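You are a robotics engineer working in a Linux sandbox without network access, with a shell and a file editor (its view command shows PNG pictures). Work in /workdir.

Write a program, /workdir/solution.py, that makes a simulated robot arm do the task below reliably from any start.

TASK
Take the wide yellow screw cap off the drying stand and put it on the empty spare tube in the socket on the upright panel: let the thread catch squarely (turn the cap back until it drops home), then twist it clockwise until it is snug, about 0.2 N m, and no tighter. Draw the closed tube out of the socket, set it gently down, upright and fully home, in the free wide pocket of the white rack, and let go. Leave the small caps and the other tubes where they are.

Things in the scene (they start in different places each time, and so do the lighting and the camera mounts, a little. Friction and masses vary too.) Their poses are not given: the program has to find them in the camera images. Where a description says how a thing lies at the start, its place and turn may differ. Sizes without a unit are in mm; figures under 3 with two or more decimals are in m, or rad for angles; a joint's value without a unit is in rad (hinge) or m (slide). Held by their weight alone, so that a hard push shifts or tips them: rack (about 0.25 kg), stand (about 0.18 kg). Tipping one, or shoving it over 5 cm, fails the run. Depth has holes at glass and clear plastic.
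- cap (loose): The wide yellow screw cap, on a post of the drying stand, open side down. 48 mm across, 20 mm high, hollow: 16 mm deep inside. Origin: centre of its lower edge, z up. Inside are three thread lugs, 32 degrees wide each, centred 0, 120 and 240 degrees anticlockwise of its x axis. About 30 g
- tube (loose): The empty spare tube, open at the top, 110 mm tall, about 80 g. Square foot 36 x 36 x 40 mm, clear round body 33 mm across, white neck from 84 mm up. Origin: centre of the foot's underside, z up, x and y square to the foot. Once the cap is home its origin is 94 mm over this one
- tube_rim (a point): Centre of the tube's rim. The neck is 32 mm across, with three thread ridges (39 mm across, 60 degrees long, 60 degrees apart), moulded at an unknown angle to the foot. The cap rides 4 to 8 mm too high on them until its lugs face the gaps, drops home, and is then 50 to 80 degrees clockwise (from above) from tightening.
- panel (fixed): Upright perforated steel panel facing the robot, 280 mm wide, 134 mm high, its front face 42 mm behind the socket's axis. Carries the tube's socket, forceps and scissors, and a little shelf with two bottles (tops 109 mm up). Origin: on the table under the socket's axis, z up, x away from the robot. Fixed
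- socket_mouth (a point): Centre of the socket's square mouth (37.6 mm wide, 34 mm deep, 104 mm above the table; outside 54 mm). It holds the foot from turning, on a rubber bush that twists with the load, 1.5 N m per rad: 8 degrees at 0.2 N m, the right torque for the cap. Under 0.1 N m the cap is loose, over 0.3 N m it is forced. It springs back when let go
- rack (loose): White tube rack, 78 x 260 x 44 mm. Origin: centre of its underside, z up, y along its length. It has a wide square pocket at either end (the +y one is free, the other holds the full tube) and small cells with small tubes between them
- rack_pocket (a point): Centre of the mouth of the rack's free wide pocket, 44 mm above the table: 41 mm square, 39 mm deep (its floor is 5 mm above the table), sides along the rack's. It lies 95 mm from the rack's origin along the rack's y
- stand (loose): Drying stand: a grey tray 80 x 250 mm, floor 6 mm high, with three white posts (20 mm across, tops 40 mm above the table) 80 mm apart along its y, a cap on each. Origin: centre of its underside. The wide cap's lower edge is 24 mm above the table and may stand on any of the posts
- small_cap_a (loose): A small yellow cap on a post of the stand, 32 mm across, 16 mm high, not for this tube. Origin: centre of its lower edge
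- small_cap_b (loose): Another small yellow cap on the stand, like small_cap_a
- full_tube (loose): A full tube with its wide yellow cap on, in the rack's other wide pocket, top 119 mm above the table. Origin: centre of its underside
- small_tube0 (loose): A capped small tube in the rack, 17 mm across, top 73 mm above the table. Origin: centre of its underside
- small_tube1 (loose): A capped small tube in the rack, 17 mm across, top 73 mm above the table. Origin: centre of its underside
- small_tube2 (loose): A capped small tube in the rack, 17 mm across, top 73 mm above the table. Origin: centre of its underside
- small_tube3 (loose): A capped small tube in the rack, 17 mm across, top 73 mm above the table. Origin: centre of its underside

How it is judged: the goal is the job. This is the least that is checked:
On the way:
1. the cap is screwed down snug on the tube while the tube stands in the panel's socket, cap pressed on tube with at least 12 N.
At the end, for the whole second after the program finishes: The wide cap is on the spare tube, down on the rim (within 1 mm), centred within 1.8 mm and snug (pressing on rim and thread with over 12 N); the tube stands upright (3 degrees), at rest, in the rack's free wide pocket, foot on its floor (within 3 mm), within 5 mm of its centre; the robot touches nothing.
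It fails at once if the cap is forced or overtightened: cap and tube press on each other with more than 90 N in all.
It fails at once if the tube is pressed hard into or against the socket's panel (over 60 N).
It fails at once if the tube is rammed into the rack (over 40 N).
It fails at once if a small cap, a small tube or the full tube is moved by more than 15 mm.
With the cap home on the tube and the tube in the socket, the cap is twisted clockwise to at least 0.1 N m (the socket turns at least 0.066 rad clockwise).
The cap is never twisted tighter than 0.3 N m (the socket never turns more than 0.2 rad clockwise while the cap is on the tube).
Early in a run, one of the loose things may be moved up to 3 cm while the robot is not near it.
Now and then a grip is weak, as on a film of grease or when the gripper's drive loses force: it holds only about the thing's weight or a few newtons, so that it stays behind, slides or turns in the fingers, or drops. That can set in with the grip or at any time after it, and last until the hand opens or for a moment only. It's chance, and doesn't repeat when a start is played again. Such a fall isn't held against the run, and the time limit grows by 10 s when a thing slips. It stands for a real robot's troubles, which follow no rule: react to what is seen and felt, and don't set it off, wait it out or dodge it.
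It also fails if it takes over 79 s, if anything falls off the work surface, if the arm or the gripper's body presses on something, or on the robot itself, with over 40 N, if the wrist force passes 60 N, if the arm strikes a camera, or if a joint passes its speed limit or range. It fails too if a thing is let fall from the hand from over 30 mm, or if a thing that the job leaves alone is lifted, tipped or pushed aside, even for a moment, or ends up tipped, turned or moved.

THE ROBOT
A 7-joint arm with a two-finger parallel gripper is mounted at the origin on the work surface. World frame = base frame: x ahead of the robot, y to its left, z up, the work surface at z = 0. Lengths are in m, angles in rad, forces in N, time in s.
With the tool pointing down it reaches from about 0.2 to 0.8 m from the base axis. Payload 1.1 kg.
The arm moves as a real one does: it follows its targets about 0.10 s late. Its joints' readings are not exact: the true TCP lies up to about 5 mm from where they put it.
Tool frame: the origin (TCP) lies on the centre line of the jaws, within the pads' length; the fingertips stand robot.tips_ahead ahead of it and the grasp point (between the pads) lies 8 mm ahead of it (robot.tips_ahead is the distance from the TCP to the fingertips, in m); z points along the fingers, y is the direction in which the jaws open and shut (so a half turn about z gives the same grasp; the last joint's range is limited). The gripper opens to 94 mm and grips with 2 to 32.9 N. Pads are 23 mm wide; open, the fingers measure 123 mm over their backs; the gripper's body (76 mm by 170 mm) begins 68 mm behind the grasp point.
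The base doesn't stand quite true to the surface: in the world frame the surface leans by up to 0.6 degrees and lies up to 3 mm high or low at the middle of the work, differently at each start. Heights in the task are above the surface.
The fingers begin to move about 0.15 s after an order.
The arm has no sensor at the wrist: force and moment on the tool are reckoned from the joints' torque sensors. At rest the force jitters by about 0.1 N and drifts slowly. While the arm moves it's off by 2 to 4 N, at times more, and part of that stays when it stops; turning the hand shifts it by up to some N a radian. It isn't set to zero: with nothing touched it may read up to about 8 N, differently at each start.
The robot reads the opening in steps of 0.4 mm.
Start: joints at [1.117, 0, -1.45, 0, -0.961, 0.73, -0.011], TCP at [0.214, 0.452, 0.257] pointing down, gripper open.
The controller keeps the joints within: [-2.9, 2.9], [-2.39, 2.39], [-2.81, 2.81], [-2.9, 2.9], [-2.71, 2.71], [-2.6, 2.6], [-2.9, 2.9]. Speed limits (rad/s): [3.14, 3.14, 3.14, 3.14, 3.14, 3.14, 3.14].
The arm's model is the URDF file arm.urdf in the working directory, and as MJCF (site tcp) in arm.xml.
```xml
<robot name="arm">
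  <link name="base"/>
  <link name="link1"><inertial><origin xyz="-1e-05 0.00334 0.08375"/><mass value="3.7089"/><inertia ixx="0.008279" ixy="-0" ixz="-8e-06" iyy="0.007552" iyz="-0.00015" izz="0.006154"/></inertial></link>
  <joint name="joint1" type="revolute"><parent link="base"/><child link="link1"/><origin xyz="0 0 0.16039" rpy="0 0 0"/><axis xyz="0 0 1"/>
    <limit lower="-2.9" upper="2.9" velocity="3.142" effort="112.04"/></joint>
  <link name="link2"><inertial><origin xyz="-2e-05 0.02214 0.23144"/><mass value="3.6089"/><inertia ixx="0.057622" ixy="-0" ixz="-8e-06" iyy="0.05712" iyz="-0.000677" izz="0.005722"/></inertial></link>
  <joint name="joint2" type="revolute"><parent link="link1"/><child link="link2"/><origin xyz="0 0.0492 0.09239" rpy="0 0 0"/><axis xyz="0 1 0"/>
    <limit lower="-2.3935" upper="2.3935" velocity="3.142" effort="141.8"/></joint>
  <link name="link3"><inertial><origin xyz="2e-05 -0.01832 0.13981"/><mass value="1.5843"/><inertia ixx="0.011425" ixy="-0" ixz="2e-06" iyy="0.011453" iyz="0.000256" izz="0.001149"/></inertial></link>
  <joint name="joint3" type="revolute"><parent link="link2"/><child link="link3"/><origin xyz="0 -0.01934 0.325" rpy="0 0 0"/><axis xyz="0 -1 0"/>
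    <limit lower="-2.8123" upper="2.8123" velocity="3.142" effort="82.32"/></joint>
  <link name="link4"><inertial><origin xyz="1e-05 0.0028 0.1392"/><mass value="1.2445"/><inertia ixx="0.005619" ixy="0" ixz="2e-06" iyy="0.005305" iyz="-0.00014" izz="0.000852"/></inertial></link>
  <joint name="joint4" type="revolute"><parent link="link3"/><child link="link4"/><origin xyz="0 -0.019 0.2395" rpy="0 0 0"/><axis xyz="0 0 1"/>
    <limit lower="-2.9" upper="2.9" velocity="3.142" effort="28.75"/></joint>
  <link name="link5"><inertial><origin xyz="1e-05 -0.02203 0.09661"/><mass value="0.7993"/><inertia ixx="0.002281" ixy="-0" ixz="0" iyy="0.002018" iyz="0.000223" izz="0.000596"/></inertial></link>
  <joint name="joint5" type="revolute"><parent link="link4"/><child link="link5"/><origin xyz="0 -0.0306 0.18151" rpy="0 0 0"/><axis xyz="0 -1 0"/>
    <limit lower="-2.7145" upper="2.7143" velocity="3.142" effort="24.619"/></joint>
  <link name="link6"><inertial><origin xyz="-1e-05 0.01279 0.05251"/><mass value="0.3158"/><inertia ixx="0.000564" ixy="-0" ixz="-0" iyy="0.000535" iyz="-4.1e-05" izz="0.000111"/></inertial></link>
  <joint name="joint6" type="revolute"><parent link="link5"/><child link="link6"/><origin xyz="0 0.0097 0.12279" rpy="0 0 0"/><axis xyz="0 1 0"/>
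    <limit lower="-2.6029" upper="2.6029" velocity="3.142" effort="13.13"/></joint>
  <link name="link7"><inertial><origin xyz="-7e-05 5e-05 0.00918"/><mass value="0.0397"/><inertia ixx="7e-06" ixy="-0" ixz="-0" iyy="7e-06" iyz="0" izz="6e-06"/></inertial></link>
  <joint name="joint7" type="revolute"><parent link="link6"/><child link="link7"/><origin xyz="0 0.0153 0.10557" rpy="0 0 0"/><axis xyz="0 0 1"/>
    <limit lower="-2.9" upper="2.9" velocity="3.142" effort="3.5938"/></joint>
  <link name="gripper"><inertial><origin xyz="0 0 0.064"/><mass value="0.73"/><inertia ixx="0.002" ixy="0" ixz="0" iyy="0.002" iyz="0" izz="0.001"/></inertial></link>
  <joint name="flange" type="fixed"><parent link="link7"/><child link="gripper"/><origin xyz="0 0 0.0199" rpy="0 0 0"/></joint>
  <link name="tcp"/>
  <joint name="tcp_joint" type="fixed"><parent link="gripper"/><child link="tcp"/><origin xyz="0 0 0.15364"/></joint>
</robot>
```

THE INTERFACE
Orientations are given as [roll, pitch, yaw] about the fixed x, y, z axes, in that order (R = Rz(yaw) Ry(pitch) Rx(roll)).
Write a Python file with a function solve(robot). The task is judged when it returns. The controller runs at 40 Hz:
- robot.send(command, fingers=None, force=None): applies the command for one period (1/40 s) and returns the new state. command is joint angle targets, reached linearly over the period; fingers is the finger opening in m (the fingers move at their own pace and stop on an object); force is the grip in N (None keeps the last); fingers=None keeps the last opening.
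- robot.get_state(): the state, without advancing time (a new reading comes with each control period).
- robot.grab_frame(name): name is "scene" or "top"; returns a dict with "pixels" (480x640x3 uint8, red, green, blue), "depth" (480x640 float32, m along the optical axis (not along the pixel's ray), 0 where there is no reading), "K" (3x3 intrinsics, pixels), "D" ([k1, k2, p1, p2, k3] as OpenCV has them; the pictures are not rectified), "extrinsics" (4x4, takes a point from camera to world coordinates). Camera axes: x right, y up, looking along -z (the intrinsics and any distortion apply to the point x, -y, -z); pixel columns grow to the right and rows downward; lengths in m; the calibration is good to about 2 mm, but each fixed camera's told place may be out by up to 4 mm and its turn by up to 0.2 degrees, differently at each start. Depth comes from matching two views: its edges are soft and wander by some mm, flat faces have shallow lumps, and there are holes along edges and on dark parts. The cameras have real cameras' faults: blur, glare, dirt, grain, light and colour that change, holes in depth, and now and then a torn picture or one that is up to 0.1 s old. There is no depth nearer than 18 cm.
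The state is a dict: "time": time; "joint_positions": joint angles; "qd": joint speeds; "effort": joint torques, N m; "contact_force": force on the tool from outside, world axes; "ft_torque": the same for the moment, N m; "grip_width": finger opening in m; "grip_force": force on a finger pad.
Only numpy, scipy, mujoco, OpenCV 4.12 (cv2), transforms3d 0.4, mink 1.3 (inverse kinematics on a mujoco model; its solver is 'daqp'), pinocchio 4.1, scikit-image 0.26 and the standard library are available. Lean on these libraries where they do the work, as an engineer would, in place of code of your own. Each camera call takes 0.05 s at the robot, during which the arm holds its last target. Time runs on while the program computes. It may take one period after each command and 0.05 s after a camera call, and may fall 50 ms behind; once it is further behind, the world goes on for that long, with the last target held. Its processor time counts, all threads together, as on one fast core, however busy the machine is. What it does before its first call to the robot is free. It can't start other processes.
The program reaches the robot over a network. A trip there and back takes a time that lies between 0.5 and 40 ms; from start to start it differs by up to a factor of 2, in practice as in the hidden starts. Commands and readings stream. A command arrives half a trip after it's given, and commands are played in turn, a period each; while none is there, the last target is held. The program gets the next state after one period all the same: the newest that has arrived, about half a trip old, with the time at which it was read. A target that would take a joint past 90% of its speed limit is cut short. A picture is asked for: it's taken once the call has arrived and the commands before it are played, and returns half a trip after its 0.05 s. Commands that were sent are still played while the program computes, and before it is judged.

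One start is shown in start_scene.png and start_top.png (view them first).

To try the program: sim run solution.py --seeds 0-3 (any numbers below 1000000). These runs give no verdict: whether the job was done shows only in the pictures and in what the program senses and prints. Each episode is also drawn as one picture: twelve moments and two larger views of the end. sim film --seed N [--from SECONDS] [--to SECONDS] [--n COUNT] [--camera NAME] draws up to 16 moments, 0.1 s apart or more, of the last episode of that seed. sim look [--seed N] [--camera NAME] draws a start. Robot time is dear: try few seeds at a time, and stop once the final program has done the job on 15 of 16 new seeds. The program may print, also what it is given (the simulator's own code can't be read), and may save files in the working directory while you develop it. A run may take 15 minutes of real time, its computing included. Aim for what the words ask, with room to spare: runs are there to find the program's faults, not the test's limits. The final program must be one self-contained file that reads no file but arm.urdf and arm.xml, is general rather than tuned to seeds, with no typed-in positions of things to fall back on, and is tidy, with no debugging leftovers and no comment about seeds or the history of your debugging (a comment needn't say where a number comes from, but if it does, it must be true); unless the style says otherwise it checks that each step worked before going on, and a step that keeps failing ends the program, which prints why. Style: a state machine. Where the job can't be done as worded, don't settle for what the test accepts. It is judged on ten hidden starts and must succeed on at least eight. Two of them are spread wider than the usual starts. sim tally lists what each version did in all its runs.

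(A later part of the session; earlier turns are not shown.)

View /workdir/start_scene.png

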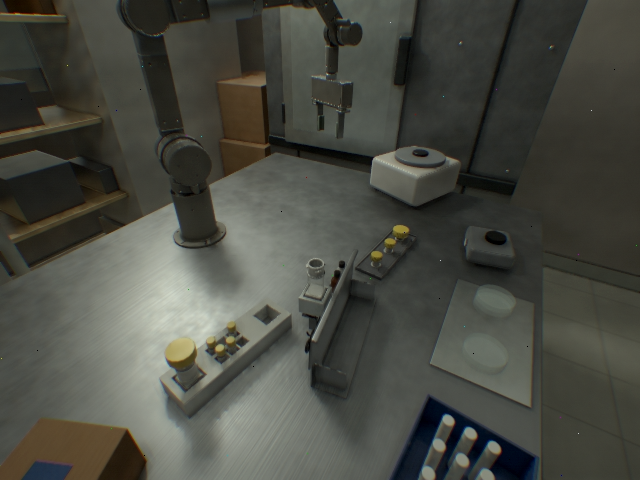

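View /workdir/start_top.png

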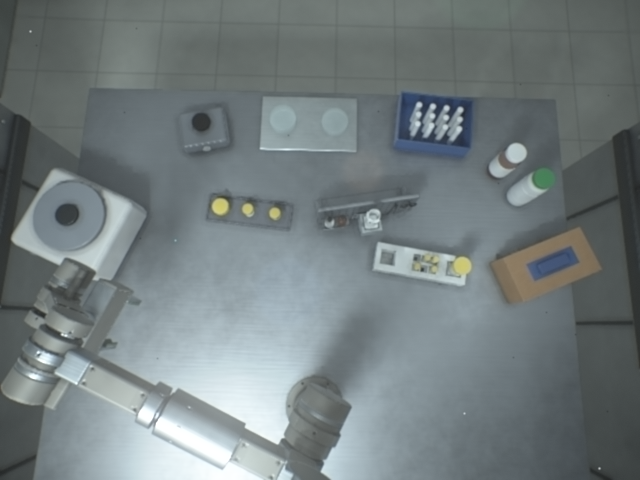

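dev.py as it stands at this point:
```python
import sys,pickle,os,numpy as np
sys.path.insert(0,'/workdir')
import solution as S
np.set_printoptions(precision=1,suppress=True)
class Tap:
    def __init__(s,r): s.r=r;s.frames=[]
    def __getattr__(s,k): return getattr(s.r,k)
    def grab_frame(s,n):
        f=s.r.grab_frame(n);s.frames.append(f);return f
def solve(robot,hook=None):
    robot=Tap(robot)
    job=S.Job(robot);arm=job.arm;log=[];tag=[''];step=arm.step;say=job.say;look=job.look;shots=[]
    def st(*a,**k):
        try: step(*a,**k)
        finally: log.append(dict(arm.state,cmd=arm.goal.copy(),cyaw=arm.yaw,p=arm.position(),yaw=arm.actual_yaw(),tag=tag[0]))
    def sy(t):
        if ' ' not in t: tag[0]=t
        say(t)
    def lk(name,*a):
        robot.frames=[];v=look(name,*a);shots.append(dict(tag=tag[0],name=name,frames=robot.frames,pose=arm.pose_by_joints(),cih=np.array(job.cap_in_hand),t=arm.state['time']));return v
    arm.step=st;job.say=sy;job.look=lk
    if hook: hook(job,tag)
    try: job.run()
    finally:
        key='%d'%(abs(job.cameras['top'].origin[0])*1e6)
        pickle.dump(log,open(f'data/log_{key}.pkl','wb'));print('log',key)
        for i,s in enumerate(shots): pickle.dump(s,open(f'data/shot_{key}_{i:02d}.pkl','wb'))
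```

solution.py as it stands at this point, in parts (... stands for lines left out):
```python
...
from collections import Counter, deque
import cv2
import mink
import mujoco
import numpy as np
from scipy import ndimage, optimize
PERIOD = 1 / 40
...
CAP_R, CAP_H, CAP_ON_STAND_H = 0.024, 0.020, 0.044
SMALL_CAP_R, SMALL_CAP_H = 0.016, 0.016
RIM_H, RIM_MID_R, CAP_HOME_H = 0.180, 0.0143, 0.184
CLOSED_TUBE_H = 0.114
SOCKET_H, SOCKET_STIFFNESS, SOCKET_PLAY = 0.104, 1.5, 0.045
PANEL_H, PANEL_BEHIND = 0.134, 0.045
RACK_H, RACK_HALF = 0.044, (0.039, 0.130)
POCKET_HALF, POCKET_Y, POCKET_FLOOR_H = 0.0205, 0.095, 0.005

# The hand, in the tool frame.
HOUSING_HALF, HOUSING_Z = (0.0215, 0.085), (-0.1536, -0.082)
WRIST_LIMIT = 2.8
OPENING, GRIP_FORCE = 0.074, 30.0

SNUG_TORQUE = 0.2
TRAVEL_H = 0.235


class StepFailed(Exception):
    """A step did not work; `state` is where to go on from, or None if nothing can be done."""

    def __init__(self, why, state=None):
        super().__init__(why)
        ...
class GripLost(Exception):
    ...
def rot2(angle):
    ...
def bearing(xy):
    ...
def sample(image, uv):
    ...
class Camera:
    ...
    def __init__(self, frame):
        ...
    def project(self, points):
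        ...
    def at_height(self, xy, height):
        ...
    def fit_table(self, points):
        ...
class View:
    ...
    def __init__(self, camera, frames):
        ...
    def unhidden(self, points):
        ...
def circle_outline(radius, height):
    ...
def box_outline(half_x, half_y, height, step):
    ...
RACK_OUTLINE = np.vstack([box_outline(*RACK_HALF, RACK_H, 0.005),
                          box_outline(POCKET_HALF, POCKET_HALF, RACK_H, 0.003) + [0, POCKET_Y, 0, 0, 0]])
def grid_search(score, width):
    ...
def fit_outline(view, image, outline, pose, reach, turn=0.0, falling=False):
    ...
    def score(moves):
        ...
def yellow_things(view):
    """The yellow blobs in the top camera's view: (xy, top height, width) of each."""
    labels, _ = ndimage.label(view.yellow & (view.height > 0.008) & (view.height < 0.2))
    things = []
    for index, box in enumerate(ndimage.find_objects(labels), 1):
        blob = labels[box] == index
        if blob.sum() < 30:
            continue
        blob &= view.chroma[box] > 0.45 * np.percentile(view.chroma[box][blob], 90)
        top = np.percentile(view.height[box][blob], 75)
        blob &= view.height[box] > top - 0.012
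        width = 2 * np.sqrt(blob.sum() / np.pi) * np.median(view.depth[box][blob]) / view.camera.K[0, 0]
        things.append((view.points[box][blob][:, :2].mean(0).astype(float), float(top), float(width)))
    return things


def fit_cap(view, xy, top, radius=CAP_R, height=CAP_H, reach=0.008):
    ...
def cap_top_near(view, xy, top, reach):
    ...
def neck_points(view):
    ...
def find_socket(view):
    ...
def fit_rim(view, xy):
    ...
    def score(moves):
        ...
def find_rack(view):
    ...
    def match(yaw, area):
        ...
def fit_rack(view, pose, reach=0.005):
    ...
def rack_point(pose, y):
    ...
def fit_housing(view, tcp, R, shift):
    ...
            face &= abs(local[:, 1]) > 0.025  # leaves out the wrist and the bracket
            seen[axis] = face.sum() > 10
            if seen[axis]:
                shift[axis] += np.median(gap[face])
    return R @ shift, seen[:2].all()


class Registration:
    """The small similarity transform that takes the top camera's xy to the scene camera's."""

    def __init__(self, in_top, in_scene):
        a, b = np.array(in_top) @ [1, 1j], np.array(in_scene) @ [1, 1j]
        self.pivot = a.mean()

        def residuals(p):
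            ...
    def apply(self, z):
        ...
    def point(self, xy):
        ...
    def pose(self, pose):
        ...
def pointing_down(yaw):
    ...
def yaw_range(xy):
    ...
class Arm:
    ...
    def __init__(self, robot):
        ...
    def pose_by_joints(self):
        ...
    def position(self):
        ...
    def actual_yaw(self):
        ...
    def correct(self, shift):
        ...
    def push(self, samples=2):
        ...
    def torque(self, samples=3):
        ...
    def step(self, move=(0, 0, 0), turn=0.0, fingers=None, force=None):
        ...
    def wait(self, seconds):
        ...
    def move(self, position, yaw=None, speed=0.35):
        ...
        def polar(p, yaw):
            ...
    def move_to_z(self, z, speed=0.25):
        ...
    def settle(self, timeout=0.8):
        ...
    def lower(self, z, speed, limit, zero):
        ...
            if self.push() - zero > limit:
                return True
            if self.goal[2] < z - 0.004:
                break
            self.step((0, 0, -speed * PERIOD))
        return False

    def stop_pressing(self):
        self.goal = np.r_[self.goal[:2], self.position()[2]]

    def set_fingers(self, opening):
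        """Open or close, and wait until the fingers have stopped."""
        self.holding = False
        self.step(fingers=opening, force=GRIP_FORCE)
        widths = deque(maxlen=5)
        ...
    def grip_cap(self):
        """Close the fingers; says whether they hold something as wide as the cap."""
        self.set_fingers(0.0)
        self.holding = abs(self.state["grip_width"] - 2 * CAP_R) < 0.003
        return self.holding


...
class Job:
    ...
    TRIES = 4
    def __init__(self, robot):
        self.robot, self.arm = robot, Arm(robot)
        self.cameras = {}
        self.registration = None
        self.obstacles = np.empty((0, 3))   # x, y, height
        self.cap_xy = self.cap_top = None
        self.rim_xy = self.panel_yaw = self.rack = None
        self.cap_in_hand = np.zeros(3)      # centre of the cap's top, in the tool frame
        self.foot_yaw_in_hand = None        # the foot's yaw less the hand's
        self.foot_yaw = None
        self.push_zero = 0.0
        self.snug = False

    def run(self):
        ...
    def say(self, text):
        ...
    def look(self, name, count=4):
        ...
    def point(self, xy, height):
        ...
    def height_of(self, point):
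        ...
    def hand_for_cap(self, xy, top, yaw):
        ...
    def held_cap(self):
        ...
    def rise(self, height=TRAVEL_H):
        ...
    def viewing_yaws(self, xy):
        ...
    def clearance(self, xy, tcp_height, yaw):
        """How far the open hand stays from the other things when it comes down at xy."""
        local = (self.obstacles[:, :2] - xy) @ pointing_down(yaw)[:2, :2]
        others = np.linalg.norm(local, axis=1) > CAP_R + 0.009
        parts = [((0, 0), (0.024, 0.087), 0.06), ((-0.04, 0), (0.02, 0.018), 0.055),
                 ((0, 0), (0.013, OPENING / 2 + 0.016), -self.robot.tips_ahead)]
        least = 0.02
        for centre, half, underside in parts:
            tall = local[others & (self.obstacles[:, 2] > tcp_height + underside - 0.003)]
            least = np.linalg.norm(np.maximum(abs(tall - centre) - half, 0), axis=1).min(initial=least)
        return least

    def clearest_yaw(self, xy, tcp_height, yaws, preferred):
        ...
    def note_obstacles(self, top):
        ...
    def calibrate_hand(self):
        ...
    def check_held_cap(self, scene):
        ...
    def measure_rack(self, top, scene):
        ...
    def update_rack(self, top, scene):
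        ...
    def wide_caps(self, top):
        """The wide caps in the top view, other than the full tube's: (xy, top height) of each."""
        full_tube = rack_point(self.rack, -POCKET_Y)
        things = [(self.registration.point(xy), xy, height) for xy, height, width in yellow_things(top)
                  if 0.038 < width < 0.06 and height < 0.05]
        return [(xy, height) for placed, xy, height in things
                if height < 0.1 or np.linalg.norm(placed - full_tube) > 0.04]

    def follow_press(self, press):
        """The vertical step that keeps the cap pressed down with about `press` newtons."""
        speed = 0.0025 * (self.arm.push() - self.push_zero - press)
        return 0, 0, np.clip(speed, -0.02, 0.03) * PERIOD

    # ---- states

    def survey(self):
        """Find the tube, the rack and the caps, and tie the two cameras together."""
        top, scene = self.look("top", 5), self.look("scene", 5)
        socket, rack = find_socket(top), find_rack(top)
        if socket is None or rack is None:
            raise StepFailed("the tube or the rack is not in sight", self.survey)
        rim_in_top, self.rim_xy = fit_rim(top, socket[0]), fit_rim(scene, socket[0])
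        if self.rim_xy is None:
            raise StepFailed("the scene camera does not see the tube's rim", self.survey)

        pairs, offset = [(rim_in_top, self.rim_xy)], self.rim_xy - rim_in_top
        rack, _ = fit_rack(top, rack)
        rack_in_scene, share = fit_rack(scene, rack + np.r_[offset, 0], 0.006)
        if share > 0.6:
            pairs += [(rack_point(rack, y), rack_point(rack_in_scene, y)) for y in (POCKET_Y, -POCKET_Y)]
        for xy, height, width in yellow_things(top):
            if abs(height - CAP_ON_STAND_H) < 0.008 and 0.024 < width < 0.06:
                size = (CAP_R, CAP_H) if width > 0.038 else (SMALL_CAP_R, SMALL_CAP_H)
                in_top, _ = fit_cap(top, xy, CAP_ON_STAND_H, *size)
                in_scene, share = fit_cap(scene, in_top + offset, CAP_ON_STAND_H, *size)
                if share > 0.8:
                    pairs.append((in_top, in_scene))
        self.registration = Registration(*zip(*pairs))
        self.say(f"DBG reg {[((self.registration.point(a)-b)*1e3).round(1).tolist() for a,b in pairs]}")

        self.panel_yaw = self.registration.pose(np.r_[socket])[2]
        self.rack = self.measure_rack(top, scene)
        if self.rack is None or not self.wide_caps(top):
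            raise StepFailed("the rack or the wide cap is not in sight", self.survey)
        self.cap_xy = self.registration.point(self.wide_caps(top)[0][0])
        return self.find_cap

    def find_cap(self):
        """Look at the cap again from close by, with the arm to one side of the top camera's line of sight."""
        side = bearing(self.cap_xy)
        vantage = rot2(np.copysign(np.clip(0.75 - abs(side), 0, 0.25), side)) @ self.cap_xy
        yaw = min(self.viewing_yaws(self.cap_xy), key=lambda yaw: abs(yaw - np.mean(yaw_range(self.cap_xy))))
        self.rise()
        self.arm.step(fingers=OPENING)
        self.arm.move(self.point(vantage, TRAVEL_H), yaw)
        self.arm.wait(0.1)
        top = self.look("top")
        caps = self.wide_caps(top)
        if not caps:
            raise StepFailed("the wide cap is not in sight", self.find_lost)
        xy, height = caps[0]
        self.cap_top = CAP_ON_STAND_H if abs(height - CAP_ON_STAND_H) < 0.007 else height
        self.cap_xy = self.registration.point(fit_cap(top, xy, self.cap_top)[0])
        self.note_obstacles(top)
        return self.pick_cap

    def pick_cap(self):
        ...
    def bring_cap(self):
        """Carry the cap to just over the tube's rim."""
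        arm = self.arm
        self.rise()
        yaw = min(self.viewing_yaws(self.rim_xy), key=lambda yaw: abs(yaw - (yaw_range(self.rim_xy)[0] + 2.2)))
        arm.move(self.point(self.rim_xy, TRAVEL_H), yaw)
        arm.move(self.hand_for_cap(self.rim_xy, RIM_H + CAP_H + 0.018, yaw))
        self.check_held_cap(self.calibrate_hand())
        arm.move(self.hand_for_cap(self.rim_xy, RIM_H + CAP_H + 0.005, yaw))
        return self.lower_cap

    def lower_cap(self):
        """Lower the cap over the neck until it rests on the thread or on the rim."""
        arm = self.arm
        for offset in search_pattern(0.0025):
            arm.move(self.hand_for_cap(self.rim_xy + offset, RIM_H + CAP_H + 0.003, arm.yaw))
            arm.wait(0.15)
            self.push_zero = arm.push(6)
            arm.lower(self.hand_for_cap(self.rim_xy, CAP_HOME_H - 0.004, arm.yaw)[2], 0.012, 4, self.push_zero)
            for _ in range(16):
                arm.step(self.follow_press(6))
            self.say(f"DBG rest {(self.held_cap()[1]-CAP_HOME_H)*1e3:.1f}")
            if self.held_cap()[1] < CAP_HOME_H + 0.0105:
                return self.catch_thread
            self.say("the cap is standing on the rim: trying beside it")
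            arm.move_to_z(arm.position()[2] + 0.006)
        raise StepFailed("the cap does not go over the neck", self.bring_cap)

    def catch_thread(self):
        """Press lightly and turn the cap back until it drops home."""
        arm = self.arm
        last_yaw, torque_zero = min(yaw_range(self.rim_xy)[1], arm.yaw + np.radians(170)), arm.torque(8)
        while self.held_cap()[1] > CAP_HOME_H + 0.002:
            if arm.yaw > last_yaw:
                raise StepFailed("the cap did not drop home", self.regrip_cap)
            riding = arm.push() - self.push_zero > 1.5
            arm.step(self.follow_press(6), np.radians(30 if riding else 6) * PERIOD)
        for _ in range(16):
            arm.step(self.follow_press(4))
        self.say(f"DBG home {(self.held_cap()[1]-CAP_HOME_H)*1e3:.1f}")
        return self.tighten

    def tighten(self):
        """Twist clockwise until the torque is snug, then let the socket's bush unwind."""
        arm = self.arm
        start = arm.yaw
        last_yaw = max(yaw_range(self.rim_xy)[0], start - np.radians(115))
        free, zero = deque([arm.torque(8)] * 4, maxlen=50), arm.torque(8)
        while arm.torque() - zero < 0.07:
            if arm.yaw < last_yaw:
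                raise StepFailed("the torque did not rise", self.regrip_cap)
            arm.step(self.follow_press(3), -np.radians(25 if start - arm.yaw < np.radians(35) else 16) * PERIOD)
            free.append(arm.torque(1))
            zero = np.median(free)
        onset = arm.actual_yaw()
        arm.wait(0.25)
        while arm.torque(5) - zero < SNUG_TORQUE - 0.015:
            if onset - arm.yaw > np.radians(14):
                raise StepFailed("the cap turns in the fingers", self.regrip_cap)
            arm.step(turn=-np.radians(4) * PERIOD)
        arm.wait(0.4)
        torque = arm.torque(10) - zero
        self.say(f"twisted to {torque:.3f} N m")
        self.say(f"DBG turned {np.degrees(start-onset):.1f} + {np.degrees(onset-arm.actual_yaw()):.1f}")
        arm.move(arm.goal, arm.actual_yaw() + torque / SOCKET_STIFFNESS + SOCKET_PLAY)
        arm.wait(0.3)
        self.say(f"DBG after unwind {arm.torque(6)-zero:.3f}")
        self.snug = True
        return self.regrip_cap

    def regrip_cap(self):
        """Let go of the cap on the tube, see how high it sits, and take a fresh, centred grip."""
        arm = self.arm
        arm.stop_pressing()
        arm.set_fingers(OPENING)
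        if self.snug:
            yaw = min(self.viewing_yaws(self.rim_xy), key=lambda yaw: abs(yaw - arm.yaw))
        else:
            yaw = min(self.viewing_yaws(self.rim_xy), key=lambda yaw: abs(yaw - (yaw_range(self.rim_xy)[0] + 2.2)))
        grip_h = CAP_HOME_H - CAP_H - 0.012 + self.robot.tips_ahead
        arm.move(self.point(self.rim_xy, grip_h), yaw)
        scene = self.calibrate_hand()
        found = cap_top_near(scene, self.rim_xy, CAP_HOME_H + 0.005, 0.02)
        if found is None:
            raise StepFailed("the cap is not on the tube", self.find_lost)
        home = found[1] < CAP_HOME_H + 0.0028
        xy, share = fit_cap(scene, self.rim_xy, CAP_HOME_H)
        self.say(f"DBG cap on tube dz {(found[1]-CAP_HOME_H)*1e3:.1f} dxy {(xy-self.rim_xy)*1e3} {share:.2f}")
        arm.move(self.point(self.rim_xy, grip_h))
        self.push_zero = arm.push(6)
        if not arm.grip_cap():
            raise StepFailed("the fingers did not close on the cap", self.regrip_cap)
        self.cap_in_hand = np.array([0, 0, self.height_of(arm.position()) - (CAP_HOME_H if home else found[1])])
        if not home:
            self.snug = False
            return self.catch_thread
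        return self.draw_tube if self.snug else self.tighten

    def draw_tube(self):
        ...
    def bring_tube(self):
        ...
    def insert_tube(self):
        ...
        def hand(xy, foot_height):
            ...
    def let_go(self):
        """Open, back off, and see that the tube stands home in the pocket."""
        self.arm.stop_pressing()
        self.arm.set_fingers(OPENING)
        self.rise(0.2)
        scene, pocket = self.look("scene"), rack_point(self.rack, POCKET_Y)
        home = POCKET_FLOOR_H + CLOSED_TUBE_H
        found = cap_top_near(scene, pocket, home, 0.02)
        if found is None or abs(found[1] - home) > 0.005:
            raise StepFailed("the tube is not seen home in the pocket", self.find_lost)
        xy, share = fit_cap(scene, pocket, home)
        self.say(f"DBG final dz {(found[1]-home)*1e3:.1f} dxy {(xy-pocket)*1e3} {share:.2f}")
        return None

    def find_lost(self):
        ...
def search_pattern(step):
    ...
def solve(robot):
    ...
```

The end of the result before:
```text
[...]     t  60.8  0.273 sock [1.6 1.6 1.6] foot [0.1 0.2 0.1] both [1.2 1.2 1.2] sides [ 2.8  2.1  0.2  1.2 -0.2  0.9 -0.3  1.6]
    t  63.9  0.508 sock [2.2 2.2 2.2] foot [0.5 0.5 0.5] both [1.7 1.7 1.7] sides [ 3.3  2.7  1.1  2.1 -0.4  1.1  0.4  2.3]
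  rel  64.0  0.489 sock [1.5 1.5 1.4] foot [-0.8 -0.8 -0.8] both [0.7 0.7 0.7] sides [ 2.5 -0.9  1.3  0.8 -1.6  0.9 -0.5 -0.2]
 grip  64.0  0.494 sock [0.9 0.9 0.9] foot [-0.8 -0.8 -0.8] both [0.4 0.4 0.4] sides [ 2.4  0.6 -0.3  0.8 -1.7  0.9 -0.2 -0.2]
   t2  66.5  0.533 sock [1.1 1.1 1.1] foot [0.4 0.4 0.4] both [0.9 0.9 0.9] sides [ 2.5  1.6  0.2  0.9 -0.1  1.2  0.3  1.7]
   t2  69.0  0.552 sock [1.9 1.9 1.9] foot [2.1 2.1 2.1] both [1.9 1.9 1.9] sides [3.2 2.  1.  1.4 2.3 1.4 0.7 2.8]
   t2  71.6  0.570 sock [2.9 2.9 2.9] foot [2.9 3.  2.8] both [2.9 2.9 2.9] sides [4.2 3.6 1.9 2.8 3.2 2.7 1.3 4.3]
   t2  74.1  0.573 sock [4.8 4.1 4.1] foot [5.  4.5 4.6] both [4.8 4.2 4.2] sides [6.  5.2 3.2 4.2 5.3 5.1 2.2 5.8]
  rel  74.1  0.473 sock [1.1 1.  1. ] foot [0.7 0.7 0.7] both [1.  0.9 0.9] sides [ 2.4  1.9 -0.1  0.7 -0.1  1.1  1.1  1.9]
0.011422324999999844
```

```bash
cd /workdir; python - <<'E'
import re
s=open('solution.py').read()
def rep(a,b):
    global s
    assert a in s,a
    s=s.replace(a,b)
def method(name,new):
    global s
    m=re.search(r'    def %s\(.*?(?=\n    def |\n\n\n|\n    # ----)'%name,s,re.S);assert m,name
    s=s[:m.start()]+new.rstrip('\n')+('\n' if s[m.end():m.end()+3]!='\n\n\n' else '')+s[m.end():]
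rep("(0.0215, 0.085), (-0.1536","(0.0210, 0.0838), (-0.1536")
rep(" and height < 0.05]","]")
rep('''"""The yellow blobs in the top camera's view: (xy, top height, width) of each."""''','''"""The free-standing yellow blobs in the top camera's view: (xy, top height, width) of each."""''')
rep("""        things.append((view.points[box][blob][:, :2].mean(0).astype(float), float(top), float(width)))
""","""        xy = view.points[box][blob][:, :2].mean(0).astype(float)
        ring = view.camera.at_height(xy + circle_outline(width / 2 + 0.012, 0)[:, :2], top)
        if (sample(view.height, view.camera.project(ring)[None]) < top - 0.01).mean() > 0.6:
            things.append((xy, float(top), float(width)))
""")
rep('''class Registration:''','''class SocketGauge:
    """Reads the socket's clockwise twist from a picture, which gives the torque on the cap.

    Bands along the four sides of the socket's top and of the tube's foot are turned about the axis
    until the edges in them run straight. Only changes of the reading mean anything.
    """

    ANGLES = np.radians(np.arange(-9.0, 21.0))
    BANDS = ((SOCKET_H, (23, 31), 23, 1.0), (SOCKET_H + 0.003, (11, 23), 15, 0.5))  # height, mm out, mm along, weight

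    def __init__(self, camera, centre, panel_yaw):
        self.bands = []
        for height, (inner, outer), along, weight in self.BANDS:
            band = np.dstack(np.mgrid[inner:outer + 1, -along:along + 1]) / 1000
            xy = np.array([[band @ rot2(panel_yaw - angle + side * np.pi / 2).T for side in range(4)]
                           for angle in self.ANGLES])
            points = camera.at_height(centre + xy, height)
            sight = (camera.origin - points)[..., :2] / (camera.origin - points)[..., 2:]
            over_panel = (xy + (PANEL_H + 0.003 - height) * sight) @ rot2(panel_yaw)[:, 0] < PANEL_BEHIND - 0.007
            under_fingers = np.linalg.norm(xy + (CAP_HOME_H - 0.028 - height) * sight, axis=-1) > 0.044
            visible = (over_panel & under_fingers)[7:20].all(0)
            self.bands.append((camera.project(points), visible[:, 1:] & visible[:, :-1], weight))

    def read(self, frame):
        grey = cv2.cvtColor(frame["pixels"], cv2.COLOR_RGB2GRAY).astype(np.float32)
        image = cv2.GaussianBlur(np.log(grey + 10), (0, 0), 0.7)
        straightness = np.zeros(len(self.ANGLES))
        for uv, visible, weight in self.bands:
            edges = np.diff(sample(image, uv.reshape(len(uv), -1, 2)).reshape(uv.shape[:-1]), axis=2) * visible
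            edges = np.tanh(edges / (2 * edges.std() + 1e-6))
            straightness += weight * (edges.sum(-1) ** 2).sum((1, 2))
        best = np.clip(straightness.argmax(), 1, len(straightness) - 2)
        before, at, after = straightness[best - 1:best + 2]
        between = np.clip(0.5 * (before - after) / min(before - 2 * at + after, -1e-9), -1, 1)
        return self.ANGLES[best] + np.radians(between)


class Registration:''')
rep("""        parts = [((0, 0)""","""        parts = [((0, 0)""")
rep("others = np.linalg.norm(local, axis=1) > CAP_R + 0.009","others = np.linalg.norm(local, axis=1) > CAP_R + 0.018")
rep('''    def stop_pressing(self):
        self.goal = np.r_[self.goal[:2], self.position()[2]]
''','''    def press(self, depth):
        """Hold the target this far below the hand: the arm's own give makes the force."""
        self.goal = np.r_[self.goal[:2], self.position()[2] - depth]

    def twist(self, angle, steps):
        for _ in range(steps):
            self.step(turn=angle / steps)
''')
s=s.replace("stop_pressing()","press(0)")
method('follow_press','''    def follow_press(self, press):
        """The vertical step that keeps the cap pressed down with about `press` newtons."""
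        speed = np.clip(0.003 * (self.arm.push() - self.push_zero - press), -0.02, 0.03)
        lead = self.arm.goal[2] - self.arm.position()[2]
        return 0, 0, np.clip(speed * PERIOD, -0.007 - lead, 0.005 - lead)

    def socket_twist(self, count):
        return np.median([self.gauge.read(self.robot.grab_frame("scene")) for _ in range(count)])

    def working_yaw(self):
        """A viewing yaw at the tube from which the wrist has room to turn both ways."""
        least = yaw_range(self.rim_xy)[0] + np.radians(100)
        return min(yaw for yaw in self.viewing_yaws(self.rim_xy) if yaw > least)
''')
rep("min(self.viewing_yaws(self.rim_xy), key=lambda yaw: abs(yaw - (yaw_range(self.rim_xy)[0] + 2.2)))","self.working_yaw()")
rep("""        self.rack = self.measure_rack(top, scene)
        if self.rack is None or""","""        self.gauge = SocketGauge(scene.camera, self.rim_xy, self.panel_yaw)
        self.rack = self.measure_rack(top, scene)
        if self.rack is None or""")
rep("        xy, height = caps[0]\n","        xy, height = min(caps, key=lambda cap: np.linalg.norm(cap[0] - self.cap_xy))\n")
rep("""            for _ in range(16):
                arm.step(self.follow_press(6))
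            self.say(f"DBG rest""","""            arm.wait(0.3)
            self.say(f"DBG rest""")
method('catch_thread','''    def catch_thread(self):
        """Press lightly and turn the cap back until it drops home."""
        arm = self.arm
        last_yaw = min(yaw_range(self.rim_xy)[1], arm.yaw + np.radians(150))
        while self.held_cap()[1] > CAP_HOME_H + 0.002:
            if arm.yaw > last_yaw:
                raise StepFailed("the cap did not drop home", self.regrip_cap)
            riding = arm.push() - self.push_zero > 2.5
            arm.step(self.follow_press(6), np.radians(25 if riding else 4) * PERIOD)
        if not arm.lower(self.hand_for_cap(self.rim_xy, CAP_HOME_H - 0.004, arm.yaw)[2], 0.012, 3, self.push_zero):
            raise StepFailed("the cap slides in the fingers", self.regrip_cap)
        self.say(f"DBG home {(self.held_cap()[1]-CAP_HOME_H)*1e3:.1f}")
        self.turned = 0.0
        return self.tighten
''')
method('tighten','''    def tighten(self):
        """Twist clockwise in small steps until the socket is seen to yield by the snug angle.

        The felt torque drifts too much while the arm moves, so it only serves as a backstop here.
        Its drop when the fingers open, with the arm at rest, is exact and checks the result.
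        """
        arm, start = self.arm, self.arm.yaw
        last_yaw = max(yaw_range(self.rim_xy)[0], start - np.radians(110))
        arm.press(0.001)
        arm.wait(0.15)
        slack, felt = [self.socket_twist(3)], deque(maxlen=5)
        twist, onset = 0.0, start
        hist=[]
        while arm.yaw > last_yaw:
            if twist < np.radians(1.5):
                arm.twist(-np.radians(3), 4)
                reading = self.socket_twist(1)
                slack.append(reading)
                onset = arm.actual_yaw()
                felt.append(arm.torque())
            else:
                arm.wait(0.15)
                reading = self.socket_twist(3)
                twist = reading - np.median(slack)
                overdue = twist > SNUG_TWIST / 2 and onset - arm.yaw > np.radians(11)
                hist.append((round(np.degrees(start-arm.yaw),1),round(np.degrees(twist),1),round(arm.torque(),2),'c'))
                if twist > SNUG_TWIST - np.radians(0.5) or overdue:
                    break
                arm.twist(-np.clip(SNUG_TWIST - twist, np.radians(1), np.radians(2.5)), 5)
            twist = reading - np.median(slack)
            hist.append((round(np.degrees(start-arm.yaw),1),round(np.degrees(twist),1),round(arm.torque(),2)))
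            if arm.torque() - min(felt) > 0.28:
                break
        self.say('DBG '+' '.join('/'.join(map(str,h)) for h in hist))

        arm.wait(0.4)
        held = arm.torque(10)
        arm.set_fingers(OPENING)
        torque = held - arm.torque(8)
        self.turned += start - arm.yaw
        self.say(f"torque on the cap: {torque:.3f} N m, socket seen at {np.degrees(twist):.1f} degrees")
        if torque < 0.16:
            raise StepFailed("the cap is not snug yet", self.regrip_cap)
        if self.turned < np.radians(35):
            self.turned = np.inf
            raise StepFailed("the cap bound too early to be sure of", self.regrip_cap)
        self.snug = True
        return self.regrip_cap
''')
rep("SNUG_TORQUE = 0.2\n","SNUG_TORQUE = 0.2\nSNUG_TWIST = SNUG_TORQUE / SOCKET_STIFFNESS\n")
rep("        self.snug = False\n\n","        self.turned = 0.0\n        self.snug = False\n\n")
rep("grip_h = CAP_HOME_H - CAP_H - 0.012 + self.robot.tips_ahead","grip_h = CAP_HOME_H - CAP_H - 0.006 + self.robot.tips_ahead")
rep("""        arm.move(self.point(self.rim_xy, grip_h))
        self.push_zero""","""        arm.move(self.point(self.rim_xy, grip_h + (0 if home else found[1] - CAP_HOME_H)))
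        self.push_zero""")
rep("""        arm.press(0)
        arm.set_fingers(OPENING)
        if self.snug""","""        arm.press(0)
        if arm.holding:
            arm.set_fingers(OPENING)
        if self.snug""")
rep("- 2 * CAP_R) < 0.003","- 2 * CAP_R) < 0.004")
open('solution.py','w').write(s)
E
sed -i 's/    def lk(name,\*a):/    def lk(name,*a):/' dev.py; rm data/shot_* data/e1_*; sim run dev.py --seeds 1,2,4,5
```

```text
seed 1: stopped at 40.34 s: the program stopped with an error, or used up its computing time (40.34 s, 0.12 s of it while the program computed)
  peaks (forces smoothed over 0.04 s; joint_speed as a share of its limit): {'wrist_N': 13.86, 'joint_speed': 0.38}
  printed:
    Traceback (most recent call last):
      File "/workdir/dev.py", line 27, in solve
        for i,s in enumerate(shots): pickle.dump(s,open(f'data/shot_{key}_{i:02d}.pkl','wb'))
                                     ~~~~~~~~~~~^^^^^^^^^^^^^^^^^^^^^^^^^^^^^^^^^^^^^^^^^^^^^
    OSError: [Errno 27] File too large
      0.0 s  survey
      0.0 s  DBG reg [[-0.1, -0.0], [0.1, -0.0], [-0.0, 0.0], [0.2, -0.4], [0.1, 0.2], [-0.2, 0.2]]
      0.0 s  DBG rack T-S [-0.  -0.1] 0.75
      0.0 s  find_cap
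      3.9 s  pick_cap
      6.4 s  DBG shift [-2.8 -3.4 -1.1] True
      6.4 s  DBG cap S-T [-0.3 -0.1] 1.00 43.7
      6.4 s  DBG clearance 0.02 turn -0.17453292519943275
      8.9 s  bring_cap
     12.3 s  DBG shift [-2.2 -4.5 -1. ] True
     12.3 s  DBG held dz -0.2 dxy(tool) [-0.5 -0.5] 0.81
     12.8 s  lower_cap
     15.2 s  DBG rest 2.0
     15.2 s  catch_thread
     19.8 s  DBG home -0.2
     19.8 s  tighten
     26.1 s  DBG 3.0/0.2/0.13 6.0/0.1/0.12 9.0/0.0/0.22 12.0/0.0/0.22 15.0/0.1/0.17 18.0/0.2/0.21 21.0/0.1/0.25 24.0/0.0/0.16 27.0/0.0/0.16 30.0/0.2/0.18 33.0/0.1/0.17 36.0/0.2/0.23 39.0/0.1/0.25 42.0/0.1/0.21 45.0/0.1/0.2 48.0/0.1/0.23 51.0/0.2/0.21 54.0/0.1/0.19 57.0/0.1/0.28 60.0/0.1/0.31 63.0/0.1/0.27 66.0/0.9/0.35 69.0/2.3/0.4 69.0/3.6/0.49/c 71.5/3.6/0.52 71.5/4.8/0.5/c 74.0/4.8/0.49 74.0/6.5/0.52/c 75.1/6.5/0.53 75.1/7.1/0.53/c 76.1/7.1/0.54 76.1/8.1/0.61/c
     27.2 s  torque on the cap: 0.211 N m, socket seen at 8.1 degrees
     27.2 s  regrip_cap
     29.2 s  DBG shift [-2.  -4.6 -1.6] True
     29.2 s  DBG cap on tube dz -0.7 dxy [ 0.7 -0.5] 1.00
     30.0 s  draw_tube
     30.0 s  DBG rack T-S [-0.  -0.5] 0.25
     30.0 s  DBG rack moved 0.1
     32.2 s  bring_tube
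     34.9 s  DBG shift [ 0.1 -4.4 -0.7] True
     34.9 s  DBG held dz -0.8 dxy(tool) [-2.2 -1.6] 0.77
     35.4 s  insert_tube
     35.9 s  DBG err [ 0.1 -0.2 -0.1]
     38.8 s  DBG foot -0.1
     38.8 s  let_go
     40.1 s  DBG final dz -2.3 dxy [ 1.6 -3.3] 1.00
     40.1 s  done
    log 211331
seed 2: stopped at 37.59 s: the program stopped with an error, or used up its computing time (37.59 s, 0.12 s of it while the program computed)
  peaks (forces smoothed over 0.04 s; joint_speed as a share of its limit): {'wrist_N': 10.26, 'joint_speed': 0.4}
  printed:
    Traceback (most recent call last):
      File "/workdir/dev.py", line 27, in solve
        for i,s in enumerate(shots): pickle.dump(s,open(f'data/shot_{key}_{i:02d}.pkl','wb'))
                                     ~~~~~~~~~~~^^^^^^^^^^^^^^^^^^^^^^^^^^^^^^^^^^^^^^^^^^^^^
    OSError: [Errno 27] File too large
      0.0 s  survey
      0.0 s  DBG reg [[1.3, 0.8], [-0.4, -0.2], [0.2, -0.4], [0.3, -0.3], [-0.3, 0.2], [-0.5, 0.1]]
      0.0 s  DBG rack T-S [-0.6 -0.4] 0.70
      0.0 s  find_cap
      3.6 s  pick_cap
      6.0 s  DBG shift [-4.1 -1.9 -0.8] True
      6.0 s  DBG cap S-T [ 0.3 -0.2] 1.00 43.6
      6.0 s  DBG clearance 0.02 turn -0.34906585039886595
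      8.6 s  bring_cap
     12.1 s  DBG shift [-2.9 -3.1  0.7] True
     12.1 s  DBG held dz -0.6 dxy(tool) [-1.   0.2] 0.79
     12.6 s  lower_cap
     14.6 s  DBG rest 7.0
     14.6 s  catch_thread
     16.2 s  DBG home 0.1
     16.2 s  tighten
     23.5 s  DBG 3.0/0.4/0.09 6.0/0.2/0.16 9.0/0.2/0.14 12.0/0.9/0.2 15.0/0.9/0.19 18.0/0.8/0.11 21.0/0.3/0.14 24.0/0.0/0.16 27.0/0.0/0.12 30.0/-0.1/0.15 33.0/-0.1/0.19 36.0/-0.0/0.16 39.0/-0.0/0.16 42.0/0.1/0.19 45.0/-0.1/0.17 48.0/-0.3/0.1 51.0/-0.2/0.11 54.0/-0.2/0.09 57.0/-0.1/0.08 60.0/-0.7/0.09 63.0/-0.6/0.09 66.0/-0.2/0.05 69.0/0.9/0.07 72.0/2.9/0.09 72.0/3.9/0.16/c 74.5/3.9/0.2 74.5/4.3/0.16/c 77.0/4.3/0.12 77.0/6.1/0.08/c 78.6/6.1/0.1 78.6/6.7/0.05/c 79.6/6.7/0.06 79.6/6.8/0.11/c 80.6/6.8/0.14 80.6/7.0/0.1/c
     24.7 s  torque on the cap: 0.212 N m, socket seen at 7.0 degrees
     24.7 s  regrip_cap
     26.4 s  DBG shift [-1.6 -2.2  0.6] True
     26.4 s  DBG cap on tube dz -0.5 dxy [ 0.8 -0.3] 1.00
     27.3 s  draw_tube
     27.3 s  DBG rack T-S [-0.5  0. ] 0.54
     27.3 s  DBG rack moved 0.2
     29.6 s  bring_tube
     32.0 s  DBG shift [ 0.1 -2.1  1.9] True
     32.0 s  DBG held dz 0.4 dxy(tool) [-0.  0.] 0.79
     32.5 s  insert_tube
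     33.0 s  DBG err [-0.3  0.4  0.1]
     36.0 s  DBG foot -0.1
     36.0 s  let_go
     37.3 s  DBG final dz -1.4 dxy [ 0.8 -1.7] 1.00
     37.3 s  done
    log 208292
seed 4: stopped at 34.32 s: the program stopped with an error, or used up its computing time (34.32 s, 0.16 s of it while the program computed)
  peaks (forces smoothed over 0.04 s; joint_speed as a share of its limit): {'wrist_N': 11.77, 'joint_speed': 0.66}
  printed:
    Traceback (most recent call last):
      File "/workdir/dev.py", line 27, in solve
        for i,s in enumerate(shots): pickle.dump(s,open(f'data/shot_{key}_{i:02d}.pkl','wb'))
                                     ~~~~~~~~~~~^^^^^^^^^^^^^^^^^^^^^^^^^^^^^^^^^^^^^^^^^^^^^
    OSError: [Errno 27] File too large
      0.0 s  survey
      0.0 s  DBG reg [[-0.2, 0.8], [0.8, -0.3], [-0.6, 0.1], [-0.5, 0.1], [0.5, -0.5]]
      0.0 s  DBG rack T-S [ 0.9 -0.1] 0.87
      0.0 s  find_cap
      4.2 s  pick_cap
      9.0 s  DBG shift [-3.9 -1.6  3.9] True
      9.0 s  DBG cap S-T [0.4 0.1] 0.85 43.2
      9.0 s  DBG clearance 0.02 turn -0.17453292519943298
     11.5 s  bring_cap
     16.6 s  DBG shift [-4.  -5.3  3.9] True
     16.6 s  DBG held dz -0.9 dxy(tool) [-0.6 -0.8] 0.81
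     17.0 s  lower_cap
     19.2 s  DBG rest 5.5
     19.2 s  catch_thread
     21.5 s  DBG home -0.2
     21.5 s  tighten
     27.2 s  DBG 3.0/0.7/0.33 6.0/0.6/0.34 9.0/0.2/0.37 12.0/0.0/0.35 15.0/0.0/0.33 18.0/0.1/0.31 21.0/-0.3/0.34 24.0/0.0/0.34 27.0/-0.1/0.33 30.0/-0.3/0.34 33.0/-0.4/0.33 36.0/-0.1/0.4 39.0/0.0/0.34 42.0/0.1/0.39 45.0/0.3/0.39 48.0/0.2/0.42 51.0/-0.1/0.39 54.0/-0.1/0.39 57.0/-0.0/0.4 60.0/0.0/0.35 63.0/0.2/0.41 66.0/0.7/0.41 69.0/1.7/0.48 69.0/3.2/0.53/c 71.5/3.2/0.53 71.5/4.3/0.53/c 74.0/4.3/0.55 74.0/8.0/0.57/c
     28.4 s  torque on the cap: 0.188 N m, socket seen at 8.0 degrees
     28.4 s  regrip_cap
     30.6 s  DBG shift [-3.8 -5.1  4.3] True
     30.6 s  DBG cap on tube dz -1.0 dxy [ 0.8 -0. ] 1.00
     31.5 s  draw_tube
     31.5 s  DBG rack T-S [ 4.3 -1.3] 0.28
     31.5 s  DBG rack moved 0.2
     33.0 s  draw_tube failed: the cap slipped out of the fingers
     33.0 s  find_lost
     34.3 s  find_lost failed: lost
     34.3 s  giving up: lost
    log 208964
seed 5: ran (37.3 s, 0.19 s of it while the program computed)
  peaks (forces smoothed over 0.04 s; joint_speed as a share of its limit): {'wrist_N': 13.21, 'joint_speed': 0.6}
  printed:
      0.0 s  survey
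      0.0 s  DBG reg [[-0.1, -0.9], [0.1, 0.4], [-0.0, 0.1], [0.1, 0.5], [0.0, -0.3]]
      0.0 s  DBG rack T-S [0.1 0.3] 0.89
      0.0 s  find_cap
      2.1 s  pick_cap
      5.7 s  DBG shift [ 0.2 -2.3 -1.7] True
      5.7 s  DBG cap S-T [0.2 0.6] 1.00 42.8
      5.7 s  DBG clearance 0.02 turn -0.17453292519943275
      8.1 s  bring_cap
     12.0 s  DBG shift [-2.6 -3.4 -0.4] True
     12.0 s  DBG held dz -0.6 dxy(tool) [-0.3 -1.2] 0.81
     12.4 s  lower_cap
     15.2 s  DBG rest -2.6
     15.2 s  catch_thread
     15.2 s  DBG home -2.6
     15.2 s  tighten
     16.1 s  DBG 3.0/-0.2/0.78 6.0/0.1/1.01 9.0/-0.1/0.95 12.0/1.2/1.1
     17.1 s  torque on the cap: 0.179 N m, socket seen at 1.2 degrees
     17.1 s  tighten failed: the cap bound too early to be sure of
     17.1 s  regrip_cap
     18.6 s  DBG shift [-2.3 -2.7 -0.7] True
     18.6 s  DBG cap on tube dz 3.7 dxy [-1.   4.6] 1.00
     19.5 s  catch_thread
     24.0 s  DBG home 0.9
     24.0 s  tighten
     25.1 s  DBG 3.0/0.3/-0.66 6.0/0.4/-0.52 9.0/0.8/-0.47 12.0/0.9/-0.41 15.0/0.7/-0.37
     26.1 s  torque on the cap: -0.012 N m, socket seen at 0.7 degrees
     26.1 s  tighten failed: the cap is not snug yet
     26.1 s  regrip_cap
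     28.4 s  DBG shift [-2.2 -2.2 -0.5] True
     28.4 s  DBG cap on tube dz 0.5 dxy [ 1.2 -0.3] 1.00
     29.2 s  tighten
     30.0 s  DBG 3.0/0.0/0.95 6.0/0.0/0.83 9.0/0.3/1.17
     31.0 s  torque on the cap: 0.049 N m, socket seen at 0.3 degrees
     31.0 s  tighten failed: the cap is not snug yet
     31.0 s  regrip_cap
     32.8 s  DBG shift [-1.9 -2.2 -0.6] True
     32.8 s  DBG cap on tube dz 0.6 dxy [ 1.  -1.6] 1.00
     33.6 s  tighten
     34.9 s  DBG 3.0/-0.3/1.14 6.0/0.0/1.24 9.0/-0.1/1.18 12.0/0.1/1.24 15.0/0.2/1.07 18.0/-0.0/1.38
     35.9 s  torque on the cap: 0.024 N m, socket seen at -0.0 degrees
     35.9 s  tighten failed: the cap is not snug yet
     35.9 s  giving up: the cap is not snug yet
    log 209993
seed 1 drawn, picture: /workdir/pics/film_25_1.png
seed 2 drawn, picture: /workdir/pics/film_25_2.png
seed 4 drawn, picture: /workdir/pics/film_25_4.png
seed 5 drawn, picture: /workdir/pics/film_25_5.png
4 run
```

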